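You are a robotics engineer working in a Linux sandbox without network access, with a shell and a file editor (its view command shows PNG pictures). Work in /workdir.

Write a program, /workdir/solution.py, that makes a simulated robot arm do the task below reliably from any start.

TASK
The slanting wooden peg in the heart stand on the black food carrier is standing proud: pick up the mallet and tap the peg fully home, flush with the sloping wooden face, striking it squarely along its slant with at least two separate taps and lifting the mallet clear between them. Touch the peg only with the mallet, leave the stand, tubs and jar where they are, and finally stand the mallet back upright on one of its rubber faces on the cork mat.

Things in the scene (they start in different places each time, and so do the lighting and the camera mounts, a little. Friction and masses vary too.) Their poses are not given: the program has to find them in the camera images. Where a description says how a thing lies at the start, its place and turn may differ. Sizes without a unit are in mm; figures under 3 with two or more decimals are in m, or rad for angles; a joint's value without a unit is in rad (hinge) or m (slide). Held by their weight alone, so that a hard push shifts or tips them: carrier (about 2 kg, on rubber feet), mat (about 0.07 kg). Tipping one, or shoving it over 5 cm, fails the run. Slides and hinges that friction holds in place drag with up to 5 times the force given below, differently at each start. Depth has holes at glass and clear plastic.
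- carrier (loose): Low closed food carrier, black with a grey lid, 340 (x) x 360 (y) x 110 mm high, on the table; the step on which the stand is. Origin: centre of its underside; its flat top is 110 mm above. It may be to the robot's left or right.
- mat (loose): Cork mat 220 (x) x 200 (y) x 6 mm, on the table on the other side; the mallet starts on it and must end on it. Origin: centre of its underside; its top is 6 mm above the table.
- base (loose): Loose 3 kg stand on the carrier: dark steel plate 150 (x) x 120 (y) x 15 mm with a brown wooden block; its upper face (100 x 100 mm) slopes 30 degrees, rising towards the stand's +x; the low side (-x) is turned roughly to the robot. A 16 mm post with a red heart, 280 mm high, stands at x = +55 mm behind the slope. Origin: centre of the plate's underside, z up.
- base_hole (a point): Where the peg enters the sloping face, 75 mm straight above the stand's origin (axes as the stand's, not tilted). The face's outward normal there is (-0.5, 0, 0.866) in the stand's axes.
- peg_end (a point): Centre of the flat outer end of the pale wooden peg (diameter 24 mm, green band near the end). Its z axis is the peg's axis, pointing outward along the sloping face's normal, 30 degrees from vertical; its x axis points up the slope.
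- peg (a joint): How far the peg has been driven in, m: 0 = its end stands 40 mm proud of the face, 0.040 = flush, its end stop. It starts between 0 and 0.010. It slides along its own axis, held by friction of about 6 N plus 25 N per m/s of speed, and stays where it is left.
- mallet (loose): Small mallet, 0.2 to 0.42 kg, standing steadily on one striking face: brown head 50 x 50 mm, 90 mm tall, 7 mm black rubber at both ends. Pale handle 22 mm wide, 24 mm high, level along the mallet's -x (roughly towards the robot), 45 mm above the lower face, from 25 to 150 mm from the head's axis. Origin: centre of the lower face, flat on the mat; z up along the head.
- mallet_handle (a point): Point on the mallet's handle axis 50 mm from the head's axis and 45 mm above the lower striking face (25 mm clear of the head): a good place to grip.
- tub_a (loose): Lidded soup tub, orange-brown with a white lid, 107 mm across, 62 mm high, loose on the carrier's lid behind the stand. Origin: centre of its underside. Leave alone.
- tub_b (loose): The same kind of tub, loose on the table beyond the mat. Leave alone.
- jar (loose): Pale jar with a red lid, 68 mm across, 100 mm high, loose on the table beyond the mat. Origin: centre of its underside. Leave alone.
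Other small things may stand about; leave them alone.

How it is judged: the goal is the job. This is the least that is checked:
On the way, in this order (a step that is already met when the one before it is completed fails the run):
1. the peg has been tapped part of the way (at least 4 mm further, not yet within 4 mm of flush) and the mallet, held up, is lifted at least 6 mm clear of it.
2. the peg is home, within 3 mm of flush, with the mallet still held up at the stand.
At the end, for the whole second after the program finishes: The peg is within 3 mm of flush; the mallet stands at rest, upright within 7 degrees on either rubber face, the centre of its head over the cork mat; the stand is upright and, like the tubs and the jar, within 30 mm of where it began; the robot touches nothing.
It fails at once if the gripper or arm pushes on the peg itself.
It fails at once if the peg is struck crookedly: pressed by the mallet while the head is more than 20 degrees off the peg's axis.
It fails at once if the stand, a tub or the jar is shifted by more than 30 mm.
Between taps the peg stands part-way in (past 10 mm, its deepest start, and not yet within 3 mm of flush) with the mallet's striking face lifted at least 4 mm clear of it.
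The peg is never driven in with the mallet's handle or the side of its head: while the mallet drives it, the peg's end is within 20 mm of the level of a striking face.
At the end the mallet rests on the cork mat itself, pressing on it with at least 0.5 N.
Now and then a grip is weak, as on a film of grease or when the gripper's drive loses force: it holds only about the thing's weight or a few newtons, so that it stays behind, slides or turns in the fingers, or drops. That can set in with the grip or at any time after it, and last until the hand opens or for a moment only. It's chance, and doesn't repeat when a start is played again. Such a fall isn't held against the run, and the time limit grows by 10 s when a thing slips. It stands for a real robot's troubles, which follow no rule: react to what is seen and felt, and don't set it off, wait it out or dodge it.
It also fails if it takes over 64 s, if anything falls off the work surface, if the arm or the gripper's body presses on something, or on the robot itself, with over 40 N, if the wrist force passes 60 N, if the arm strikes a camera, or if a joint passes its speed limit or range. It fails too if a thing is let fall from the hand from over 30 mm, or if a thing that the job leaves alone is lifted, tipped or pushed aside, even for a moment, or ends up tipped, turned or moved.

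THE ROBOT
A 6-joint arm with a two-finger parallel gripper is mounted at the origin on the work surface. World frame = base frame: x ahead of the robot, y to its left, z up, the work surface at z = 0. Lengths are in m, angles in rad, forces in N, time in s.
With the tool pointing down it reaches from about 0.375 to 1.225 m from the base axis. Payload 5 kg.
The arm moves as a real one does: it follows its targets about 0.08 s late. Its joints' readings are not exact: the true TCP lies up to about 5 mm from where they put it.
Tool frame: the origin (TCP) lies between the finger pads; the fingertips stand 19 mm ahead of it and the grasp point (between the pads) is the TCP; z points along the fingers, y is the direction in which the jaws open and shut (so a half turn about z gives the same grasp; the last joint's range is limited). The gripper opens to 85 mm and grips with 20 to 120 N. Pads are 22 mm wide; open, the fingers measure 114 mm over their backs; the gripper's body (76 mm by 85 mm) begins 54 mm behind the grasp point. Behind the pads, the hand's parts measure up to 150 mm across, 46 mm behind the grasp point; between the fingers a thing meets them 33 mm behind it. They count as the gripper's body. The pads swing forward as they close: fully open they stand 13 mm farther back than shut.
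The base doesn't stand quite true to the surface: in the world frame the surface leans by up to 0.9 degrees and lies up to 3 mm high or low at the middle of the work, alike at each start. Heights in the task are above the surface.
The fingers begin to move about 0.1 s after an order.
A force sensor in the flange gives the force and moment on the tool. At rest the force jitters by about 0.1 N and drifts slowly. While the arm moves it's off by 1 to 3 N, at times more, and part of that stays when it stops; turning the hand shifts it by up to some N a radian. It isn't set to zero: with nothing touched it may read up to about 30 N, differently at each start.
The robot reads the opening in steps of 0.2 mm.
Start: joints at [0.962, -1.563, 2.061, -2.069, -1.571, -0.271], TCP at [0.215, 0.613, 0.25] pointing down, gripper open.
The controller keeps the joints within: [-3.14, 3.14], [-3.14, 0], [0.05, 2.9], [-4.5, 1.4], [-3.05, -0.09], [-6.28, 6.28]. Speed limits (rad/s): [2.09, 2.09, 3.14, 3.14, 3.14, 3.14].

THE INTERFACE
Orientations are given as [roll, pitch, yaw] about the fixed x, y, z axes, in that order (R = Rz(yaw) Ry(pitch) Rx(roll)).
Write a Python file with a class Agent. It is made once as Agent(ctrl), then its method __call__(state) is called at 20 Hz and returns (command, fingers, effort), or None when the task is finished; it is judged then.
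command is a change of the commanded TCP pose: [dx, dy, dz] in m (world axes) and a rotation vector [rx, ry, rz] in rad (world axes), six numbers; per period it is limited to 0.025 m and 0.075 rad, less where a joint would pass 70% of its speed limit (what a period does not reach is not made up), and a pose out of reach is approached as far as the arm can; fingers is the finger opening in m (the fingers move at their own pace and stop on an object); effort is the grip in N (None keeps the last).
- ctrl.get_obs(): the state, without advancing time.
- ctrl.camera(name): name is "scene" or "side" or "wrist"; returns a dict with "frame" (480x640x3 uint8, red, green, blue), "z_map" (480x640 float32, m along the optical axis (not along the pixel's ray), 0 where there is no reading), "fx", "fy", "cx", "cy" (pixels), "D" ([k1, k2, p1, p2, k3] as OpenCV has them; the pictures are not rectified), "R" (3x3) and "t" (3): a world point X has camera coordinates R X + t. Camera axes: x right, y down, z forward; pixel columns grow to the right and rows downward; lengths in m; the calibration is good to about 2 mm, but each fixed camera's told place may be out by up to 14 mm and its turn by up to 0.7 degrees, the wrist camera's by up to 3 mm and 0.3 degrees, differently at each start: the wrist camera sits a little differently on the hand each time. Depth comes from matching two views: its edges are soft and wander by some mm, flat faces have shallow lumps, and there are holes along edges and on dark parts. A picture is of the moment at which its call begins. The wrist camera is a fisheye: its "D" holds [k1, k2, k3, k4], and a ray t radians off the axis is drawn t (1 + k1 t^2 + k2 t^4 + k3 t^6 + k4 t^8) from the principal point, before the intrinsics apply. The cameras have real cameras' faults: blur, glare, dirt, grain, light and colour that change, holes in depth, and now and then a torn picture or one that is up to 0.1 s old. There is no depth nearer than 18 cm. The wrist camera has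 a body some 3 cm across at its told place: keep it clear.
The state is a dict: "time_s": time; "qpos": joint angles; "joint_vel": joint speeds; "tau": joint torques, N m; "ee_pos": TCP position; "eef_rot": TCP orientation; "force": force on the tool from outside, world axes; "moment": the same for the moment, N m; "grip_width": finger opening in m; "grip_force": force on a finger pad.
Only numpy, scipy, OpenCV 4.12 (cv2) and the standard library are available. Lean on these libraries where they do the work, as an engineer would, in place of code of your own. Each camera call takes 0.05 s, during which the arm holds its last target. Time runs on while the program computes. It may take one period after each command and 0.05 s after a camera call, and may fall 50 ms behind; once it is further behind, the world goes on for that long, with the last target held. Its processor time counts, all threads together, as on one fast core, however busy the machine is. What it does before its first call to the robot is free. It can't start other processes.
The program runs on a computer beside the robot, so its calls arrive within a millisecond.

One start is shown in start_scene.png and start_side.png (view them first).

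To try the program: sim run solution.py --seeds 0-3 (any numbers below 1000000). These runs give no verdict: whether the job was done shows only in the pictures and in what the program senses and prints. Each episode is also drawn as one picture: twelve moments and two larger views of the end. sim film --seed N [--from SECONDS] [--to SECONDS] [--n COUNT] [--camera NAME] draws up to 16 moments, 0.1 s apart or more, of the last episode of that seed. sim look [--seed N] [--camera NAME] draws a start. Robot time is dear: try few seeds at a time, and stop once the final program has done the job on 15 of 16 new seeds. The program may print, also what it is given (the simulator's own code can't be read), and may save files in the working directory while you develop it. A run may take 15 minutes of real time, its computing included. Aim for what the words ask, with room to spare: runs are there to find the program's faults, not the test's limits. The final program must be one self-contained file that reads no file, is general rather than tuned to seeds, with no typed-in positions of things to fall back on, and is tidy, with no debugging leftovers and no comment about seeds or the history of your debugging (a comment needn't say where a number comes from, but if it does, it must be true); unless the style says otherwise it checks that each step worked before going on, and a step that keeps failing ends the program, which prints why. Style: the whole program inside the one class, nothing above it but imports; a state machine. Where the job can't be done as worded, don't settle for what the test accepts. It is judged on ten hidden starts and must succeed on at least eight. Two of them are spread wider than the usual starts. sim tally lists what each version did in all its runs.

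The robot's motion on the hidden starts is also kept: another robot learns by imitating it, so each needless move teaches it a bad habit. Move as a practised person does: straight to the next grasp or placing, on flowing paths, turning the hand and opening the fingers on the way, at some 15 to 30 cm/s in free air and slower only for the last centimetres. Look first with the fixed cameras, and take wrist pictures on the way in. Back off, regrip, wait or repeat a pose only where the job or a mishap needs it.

View /workdir/start_scene.png

View /workdir/start_side.png

```bash
cd /workdir; ls -la; sim --help; nproc; python3 -V
```

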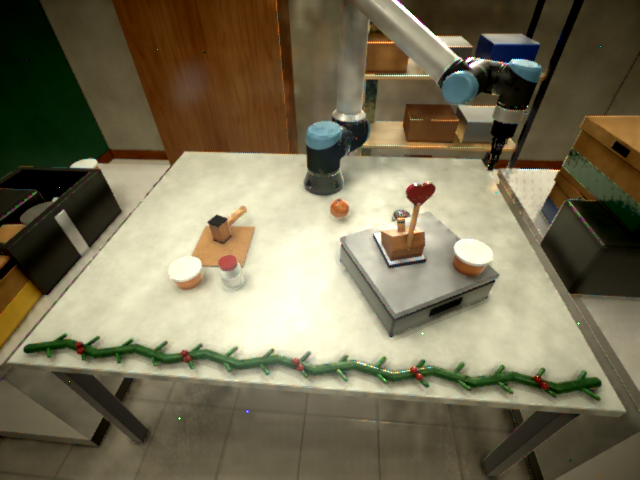

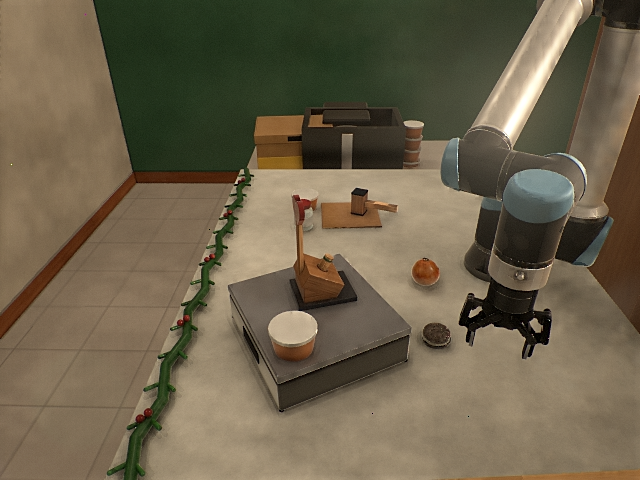

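```text
total 820
drwxr-xr-x  3 agent agent   4096 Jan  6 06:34 .
drwxr-xr-x 23 root  root    4096 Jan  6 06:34 ..
drwxr-xr-x  2 agent agent   4096 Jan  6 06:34 pics
-rw-r--r--  1 agent agent 378890 Jan  1  1970 start_scene.png
-rw-r--r--  1 agent agent 444918 Jan  1  1970 start_side.png
usage: sim [-h] {run,look,film,tally} ...

positional arguments:
  {run,look,film,tally}

options:
  -h, --help            show this help message and exit
4
Python 3.13.15
```

```bash
cd /workdir; sim run --help; sim look --help; sim film --help; sim tally --help; ls pics; python3 -c "import scipy,cv2,numpy;print(scipy.__version__,cv2.__version__,numpy.__version__)"; python3 -c "import matplotlib"
```

```text
usage: sim run [-h] [--seeds SEEDS] [--film] program

positional arguments:
  program

options:
  -h, --help     show this help message and exit
  --seeds SEEDS
  --film
usage: sim look [-h] [--seed SEED] [--camera CAMERA]

options:
  -h, --help       show this help message and exit
  --seed SEED
  --camera CAMERA
usage: sim film [-h] [--seed SEED] [--from START] [--to STOP] [--n N]
                [--camera CAMERA]

options:
  -h, --help       show this help message and exit
  --seed SEED
  --from START
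  --to STOP
  --n N
  --camera CAMERA
usage: sim tally [-h] [program]

positional arguments:
  program

options:
  -h, --help  show this help message and exit
1.16.1 4.12.0 2.3.5
Traceback (most recent call last):
  File "<string>", line 1, in <module>
    import matplotlib
ModuleNotFoundError: No module named 'matplotlib'
```

```bash
cd /workdir; for s in 1 2 3 4 5 6 7 8; do sim look --seed $s; done; sim look --seed 1 --camera wrist; ls pics
```

```text
picture: /workdir/pics/look_1.png
picture: /workdir/pics/look_2.png
picture: /workdir/pics/look_3.png
picture: /workdir/pics/look_4.png
picture: /workdir/pics/look_5.png
picture: /workdir/pics/look_6.png
picture: /workdir/pics/look_7.png
picture: /workdir/pics/look_8.png
picture: /workdir/pics/look_9.png
look_1.png
look_2.png
look_3.png
look_4.png
look_5.png
look_6.png
look_7.png
look_8.png
look_9.png
```

```bash
cd /workdir; python3 -c "
import cv2,numpy as np
I=[cv2.imread(f'pics/look_{i}.png') for i in range(1,10)]
print([i.shape for i in I])
cv2.imwrite('m.png',np.vstack([np.hstack(I[3*k:3*k+3]) for k in range(3)]))"
```

View /workdir/m.png

```text
[(480, 640, 3), (480, 640, 3), (480, 640, 3), (480, 640, 3), (480, 640, 3), (480, 640, 3), (480, 640, 3), (480, 640, 3), (480, 640, 3)]
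```

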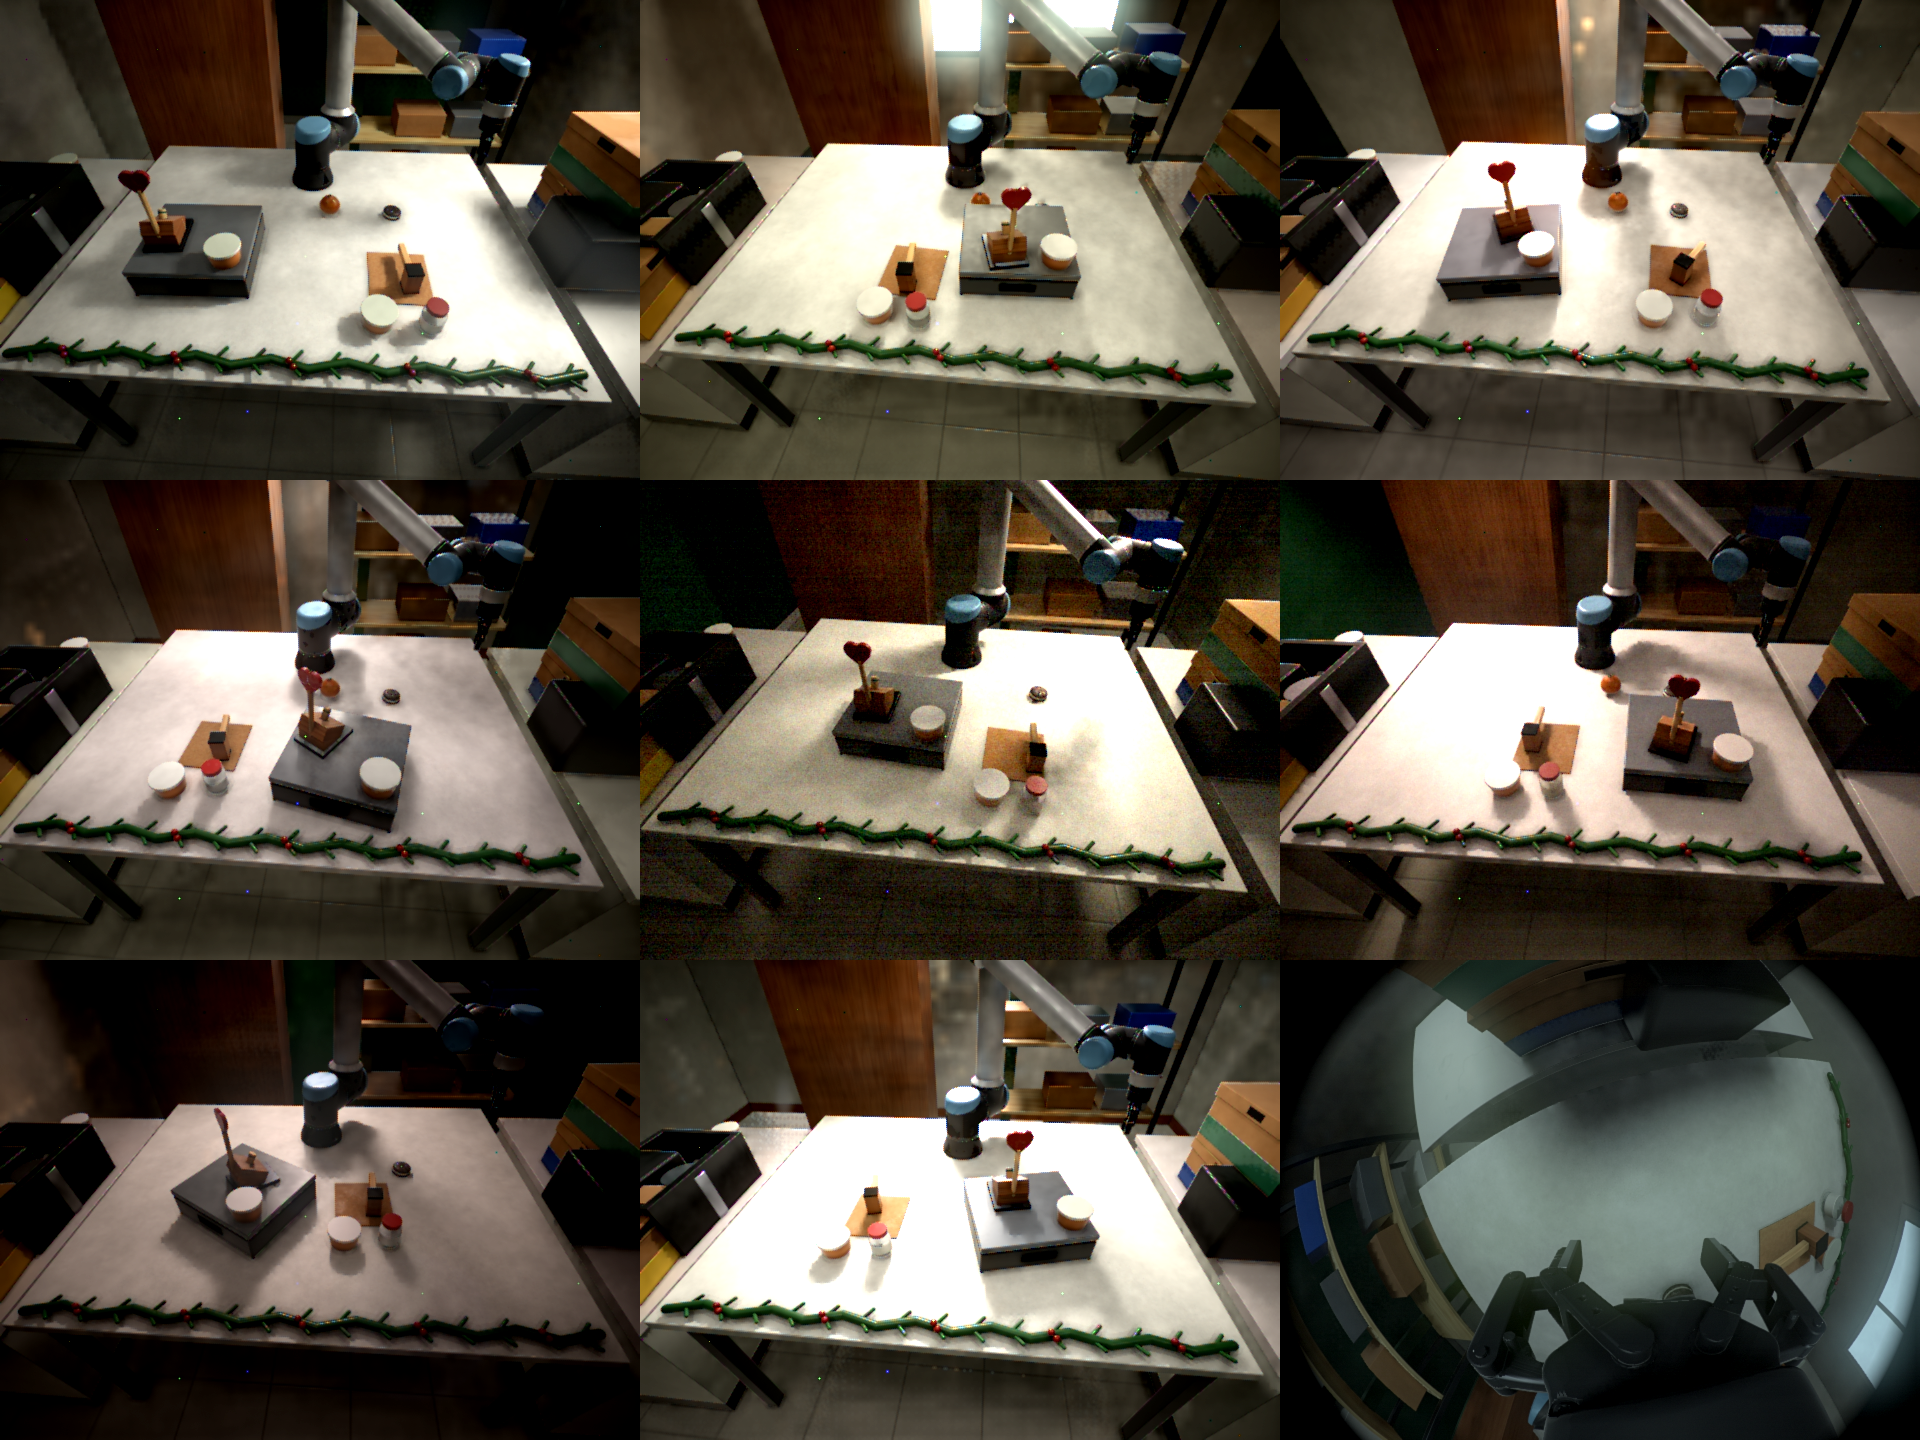

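```bash
cd /workdir; mkdir -p data; cat > grab.py <<'E'
import numpy as np, pickle, time, os
class Agent:
    def __init__(s,ctrl): s.c=ctrl
    def __call__(s,st):
        d={'state':st}
        for n in ['scene','side','wrist']:
            d[n]=[s.c.camera(n) for _ in range(2)]
        k=len(os.listdir('data'))
        pickle.dump(d,open(f'data/g{time.time():.3f}.pkl','wb'))
        print(st)
        for n in ['scene','side','wrist']:
            c=d[n][0]; print(n,{k:v for k,v in c.items() if k not in('frame','z_map')}, -np.array(c['R']).T@c['t'])
        return None
E
time sim run grab.py --seeds 1-1; ls data
```

```text
seed 1: ran (1.6 s)
  peaks (forces smoothed over 0.04 s; joint_speed as a share of its limit): {'wrist_N': 0.03, 'joint_speed': 0.0}
  printed:
    {'time_s': 0.0, 'qpos': array([ 0.96200074, -1.56329776,  2.06120063, -2.06880302, -1.57079872,
           -0.27099789]), 'joint_vel': array([-0.00055851,  0.00062909, -0.00272349, -0.00026383,  0.00345641,
            0.00267607]), 'tau': array([-3.88978725e-01, -4.22520664e+01, -4.15488841e+01, -4.17486172e+00,
            3.42057965e-02,  5.19600907e-02]), 'ee_pos': array([0.21542865, 0.61328185, 0.25034471]), 'eef_rot': array([ 3.14156255e+00, -9.93844262e-05,  1.23299864e+00]), 'force': array([ 1.08043177, -7.16600952, -3.21450227]), 'moment': array([-0.07466092,  0.02945542, -0.08258606]), 'grip_force': 0.0, 'grip_width': 0.085466}
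    scene {'fx': 327.9555555555555, 'fy': 327.9555555555555, 'cx': 319.5, 'cy': 239.5, 'D': array([-0.0058,  0.0002,  0.    ,  0.    ,  0.    ]), 'R': array([[-0.05364518,  0.99847887,  0.01273341],
           [ 0.67304479,  0.04557469, -0.73819622],
           [-0.73765365, -0.03103051, -0.67446587]]), 't': array([-0.03149192, -0.28961622,  1.52333322])} [1.3169276  0.091913   0.81404367]
    side {'fx': 463.7066666666666, 'fy': 463.8733333333333, 'cx': 321.42, 'cy': 239.59333333333333, 'D': array([ 8.700e-03, -5.664e-02, -3.500e-04,  8.000e-05,  3.764e-02]), 'R': array([[-0.99947312, -0.03143472, -0.00808356],
           [-0.00890979,  0.50520096, -0.86295574],
           [ 0.0312106 , -0.86242904, -0.50521486]]), 't': array([0.57068415, 0.10290959, 1.48558889])} [0.52493426 1.24716427 0.84396117]
    wrist {'fx': 213.91, 'fy': 214.27, 'cx': 338.01, 'cy': 243.65, 'D': array([-0.01836, -0.00679,  0.00144, -0.0001 ]), 'R': array([[ 0.94387817, -0.33029239,  0.00096672],
           [-0.31784169, -0.9074939 ,  0.27464791],
           [-0.08983682, -0.25954144, -0.96154438]]), 't': array([0.01787783, 0.58952792, 0.55717478])} [0.22055687 0.68550785 0.37381838]
1 run
g1799217352.334.pkl

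real	0m4.808s
user	0m0.030s
sys	0m0.000s
```

```bash
cd /workdir; mv data/g*.pkl data/s1.pkl; sed -i '/print/d;/for n in .*:$/{x;s/^/x/;/xx/{x;d};x}' grab.py; cat grab.py; for s in 0 2 3 4 5 6 7 8 9 10 11; do sim run grab.py --seeds $s >/dev/null; mv data/g*.pkl data/s$s.pkl; done; ls data
cat > vis.py <<'E'
import numpy as np, cv2, pickle
def rays(c,fish):
    K=np.array([[c['fx'],0,c['cx']],[0,c['fy'],c['cy']],[0,0,1]])
    u,v=np.meshgrid(np.arange(640.),np.arange(480.)); p=np.stack([u,v],-1).reshape(-1,1,2)
    q=cv2.fisheye.undistortPoints(p,K,np.array(c['D'])) if fish else cv2.undistortPoints(p,K,np.array(c['D']))
    return np.concatenate([q.reshape(480,640,2),np.ones((480,640,1))],-1)
def cloud(c,fish=False):
    return (rays(c,fish)*c['z_map'][...,None]-c['t'])@c['R']
def top(c,fish=False,x0=0.2,x1=1.2,y0=-.8,y1=.8,res=.002,zmax=.45):
    P=cloud(c,fish); m=(c['z_map']>0)&(P[...,2]<zmax)&(P[...,2]>-.05); P=P[m]; C=c['frame'][m][:,::-1]
    o=np.argsort(P[:,2]);P=P[o];C=C[o]
    H,W=int((x1-x0)/res),int((y1-y0)/res)
    i=((P[:,0]-x0)/res).astype(int);j=((P[:,1]-y0)/res).astype(int);k=(i>=0)&(i<H-1)&(j>=0)&(j<W-1)
    a=np.zeros((H,W,3),np.uint8);b=a.copy()
    col=cv2.applyColorMap(np.clip((P[k,2]+.02)/.27*255,0,255).astype(np.uint8)[:,None],cv2.COLORMAP_TURBO)[:,0]
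    a[i[k],j[k]]=C[k];b[i[k],j[k]]=col
    return a,b
E
python3 -c "
from vis import *
d=pickle.load(open('data/s1.pkl','rb'))
R=[np.hstack(top(d[n][0],n=='wrist',res=.002)) for n in ['scene','side','wrist']]
cv2.imwrite('m.png',np.vstack(R))
R=[np.hstack([d[n][0]['frame'][...,::-1],cv2.applyColorMap((d[n][0]['z_map']*130).clip(0,255).astype(np.uint8),cv2.COLORMAP_TURBO)]) for n in ['scene','side','wrist']]
cv2.imwrite('m2.png',np.vstack(R))
"
```

View /workdir/m.png

View /workdir/m2.png

```text
import numpy as np, pickle, time, os
class Agent:
    def __init__(s,ctrl): s.c=ctrl
    def __call__(s,st):
        d={'state':st}
        for n in ['scene','side','wrist']:
            d[n]=[s.c.camera(n) for _ in range(2)]
        k=len(os.listdir('data'))
        pickle.dump(d,open(f'data/g{time.time():.3f}.pkl','wb'))
        return None
s0.pkl
s1.pkl
s10.pkl
s11.pkl
s2.pkl
s3.pkl
s4.pkl
s5.pkl
s6.pkl
s7.pkl
s8.pkl
s9.pkl
```

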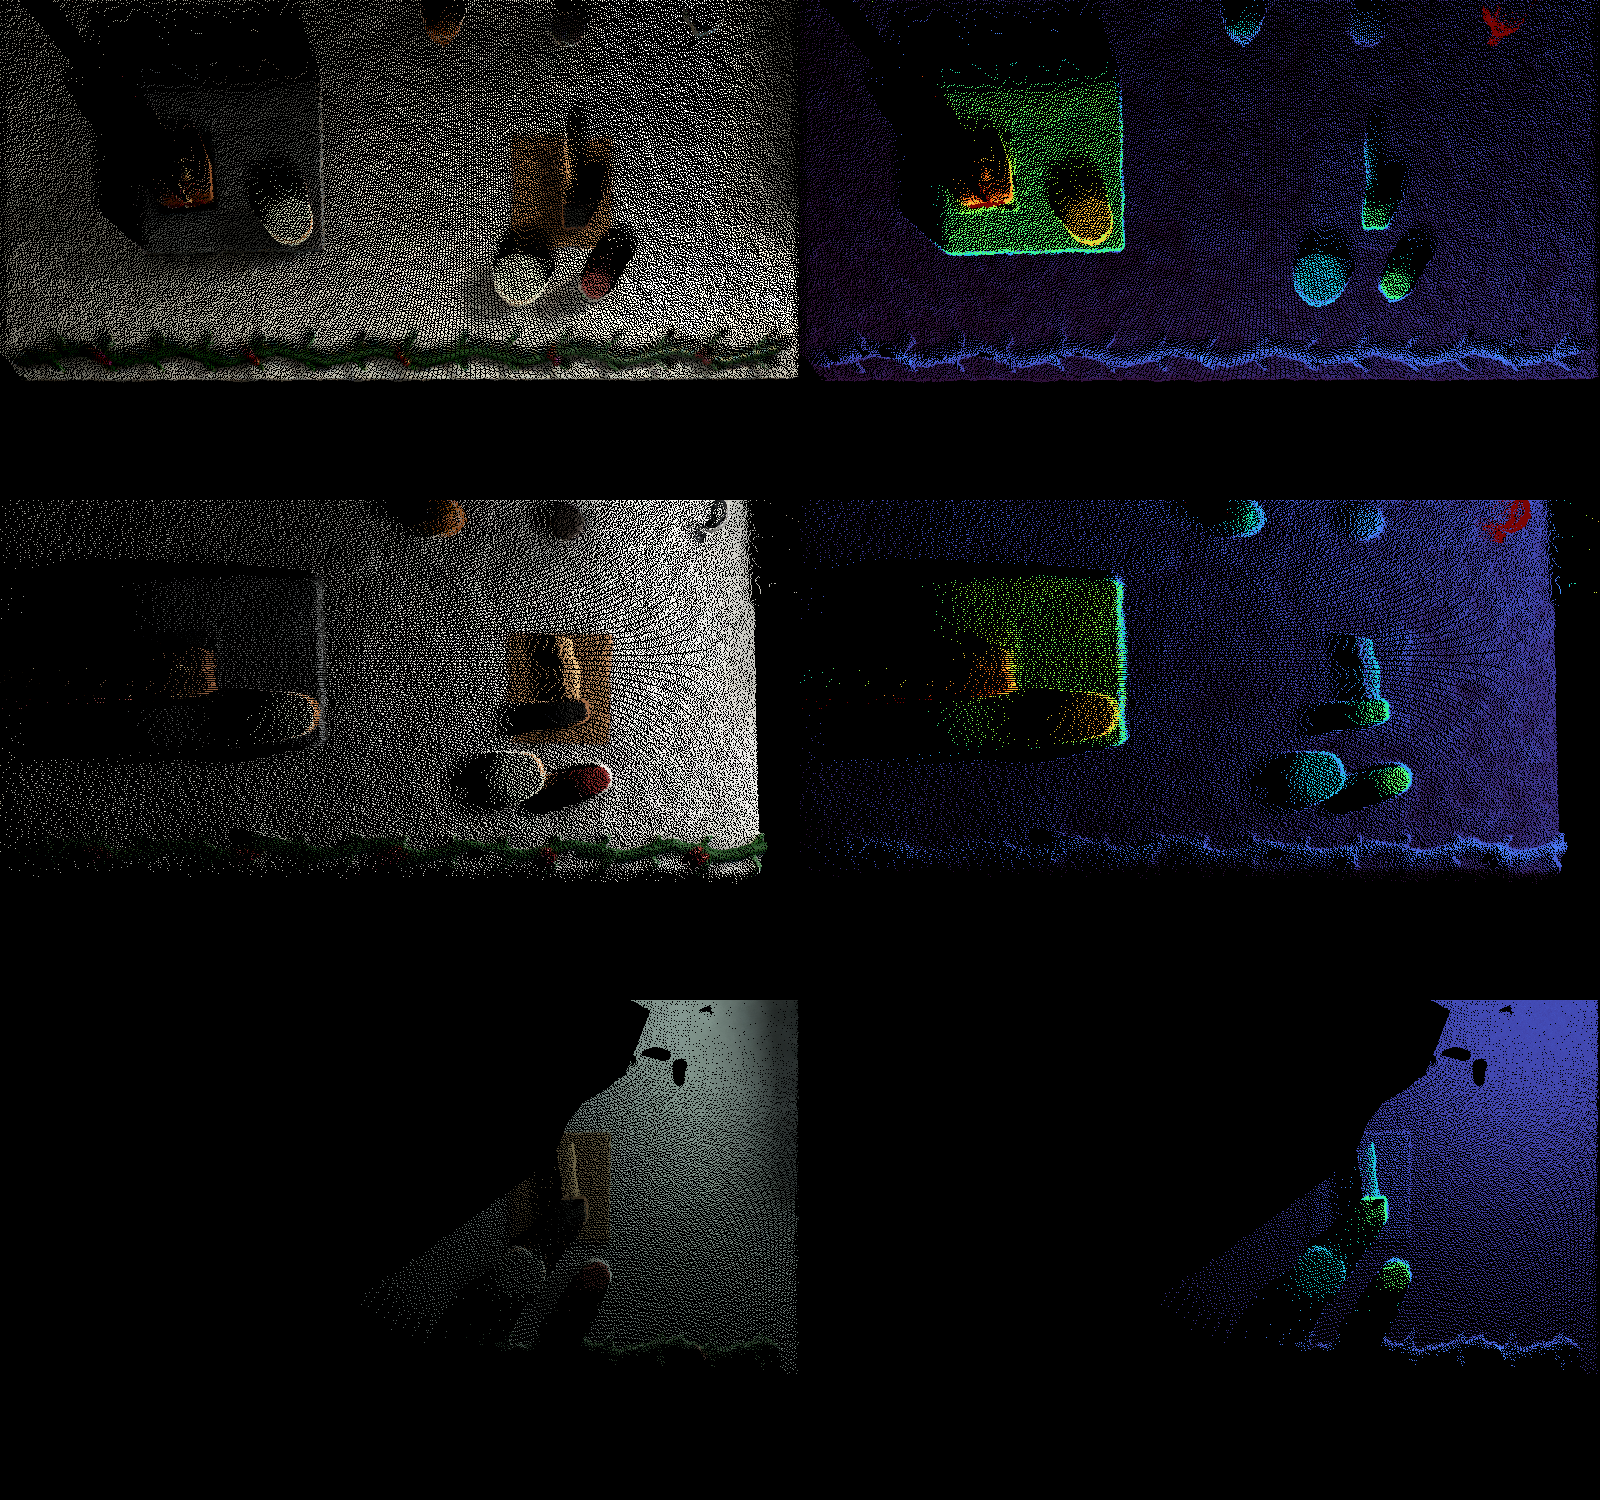

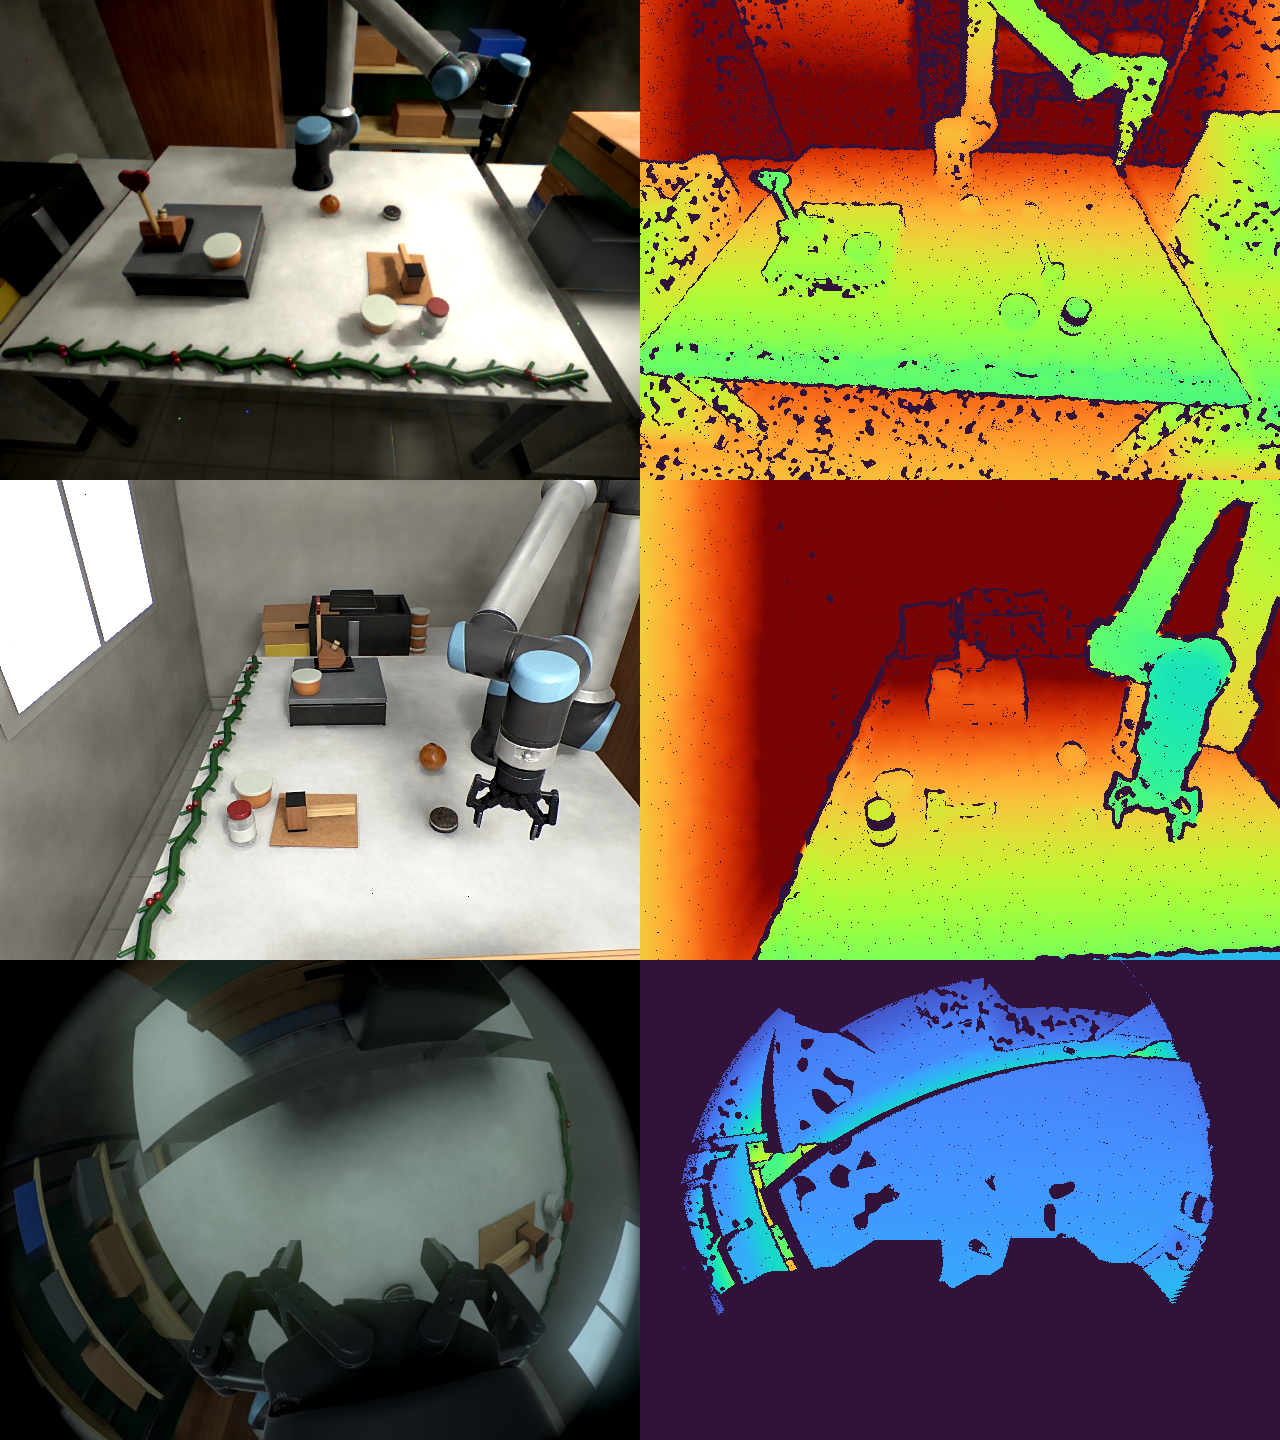

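```bash
cd /workdir; cat > t1.py <<'E'
from vis import *
rows=[]
for s in range(12):
    d=pickle.load(open(f'data/s{s}.pkl','rb')); ims=[]
    for n in ['scene','side']:
        c=d[n][0];P=cloud(c)[c['z_map']>0]
        m=(P[:,0]>.2)&(P[:,0]<.9)&(abs(P[:,1])<.7)
        A=np.c_[P[:,:2],np.ones(len(P))];k=m&(abs(P[:,2])<.04)
        for t in(.02,.01,.005,.005):
            w=np.linalg.lstsq(A[k],P[k,2],rcond=None)[0];k=m&(abs(P[:,2]-A@w)<t)
        print(s,n,w.round(4),(P[k,2]-A[k]@w).std().round(4),end=' | ')
        h=P[:,2]-A@w; res=.004
        i=((P[:,0]-.15)/res).astype(int);j=((P[:,1]+.8)/res).astype(int);k=(i>=0)&(i<220)&(j>=0)&(j<400)&(h<.45)&(h>-.02)
        H=np.full((220,400),-1.);np.maximum.at(H,(i[k],j[k]),h[k])
        im=cv2.applyColorMap(np.clip((H+.02)/.27*255,0,255).astype(np.uint8),cv2.COLORMAP_TURBO);im[H<-.5]=0;ims.append(im)
    print();rows.append(np.hstack(ims))
cv2.imwrite('m.png',np.vstack([np.hstack(rows[2*k:2*k+2]) for k in range(6)]))
def fk(q,d1,a2,a3,d4,d5,d6):
    T=np.eye(4)
    for t,d,a,al in zip(q,[d1,0,0,d4,d5,d6],[0,a2,a3,0,0,0],[np.pi/2,0,0,np.pi/2,-np.pi/2,0]):
        c,s,ca,sa=np.cos(t),np.sin(t),np.cos(al),np.sin(al)
        T=T@np.array([[c,-s*ca,s*sa,a*c],[s,c*ca,-c*sa,a*s],[0,sa,ca,d],[0,0,0,1]])
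    return T
q=d['state']['qpos'];print(d['state']['ee_pos'])
print(fk(q,.1807,-.6127,-.57155,.17415,.11985,.11655));print(fk(q,.1273,-.612,-.5723,.1639,.1157,.0922))
E
python3 t1.py
```

View /workdir/m.png

```text
0 scene [-0.0158  0.0101  0.0239] 0.0023 | 0 side [-0.0187  0.0057 -0.0042] 0.0023 | 
1 scene [-0.0051  0.0078 -0.009 ] 0.0023 | 1 side [-0.0133 -0.0021  0.0043] 0.0024 | 
2 scene [-0.0075  0.0126 -0.0062] 0.0023 | 2 side [ 0.0024  0.0073 -0.0144] 0.0023 | 
3 scene [-0.0049 -0.0025 -0.006 ] 0.0023 | 3 side [-0.0059 -0.0106  0.0111] 0.0024 | 
4 scene [-0.0145  0.0018  0.0215] 0.0023 | 4 side [-0.0135  0.0064 -0.0084] 0.0023 | 
5 scene [-0.0137 -0.0036  0.0071] 0.0023 | 5 side [-0.0064  0.008  -0.001 ] 0.0024 | 
6 scene [-0.004   0.0029 -0.0022] 0.0023 | 6 side [0.0009 0.0001 0.0006] 0.0023 | 
7 scene [-0.0155  0.0051  0.0149] 0.0022 | 7 side [-0.0084  0.0011  0.0017] 0.0023 | 
8 scene [-0.0022 -0.0071 -0.0061] 0.0023 | 8 side [-0.0125 -0.0054  0.0123] 0.0024 | 
9 scene [-0.0048  0.01   -0.0065] 0.0023 | 9 side [-0.0144  0.0114 -0.0183] 0.0024 | 
10 scene [-0.0024  0.0066 -0.0041] 0.0023 | 10 side [-0.0123  0.0078 -0.0036] 0.0024 | 
11 scene [-0.0123 -0.0015  0.0006] 0.0023 | 11 side [-0.0069  0.0028  0.01  ] 0.0024 | 
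[0.2154278  0.61328764 0.25035026]
[[-9.43487369e-01  3.31408479e-01 -6.81101624e-05 -2.15483514e-01]
 [ 3.31408484e-01  9.43487364e-01 -9.75665665e-05 -6.13629869e-01]
 [ 3.19266902e-05 -1.14625109e-04 -9.99999993e-01  4.03887579e-01]
 [ 0.00000000e+00  0.00000000e+00  0.00000000e+00  1.00000000e+00]]
[[-9.43487369e-01  3.31408479e-01 -6.81101624e-05 -2.21890894e-01]
 [ 3.31408484e-01  9.43487364e-01 -9.75665665e-05 -6.04897609e-01]
 [ 3.19266902e-05 -1.14625109e-04 -9.99999993e-01  3.73778921e-01]
 [ 0.00000000e+00  0.00000000e+00  0.00000000e+00  1.00000000e+00]]
```

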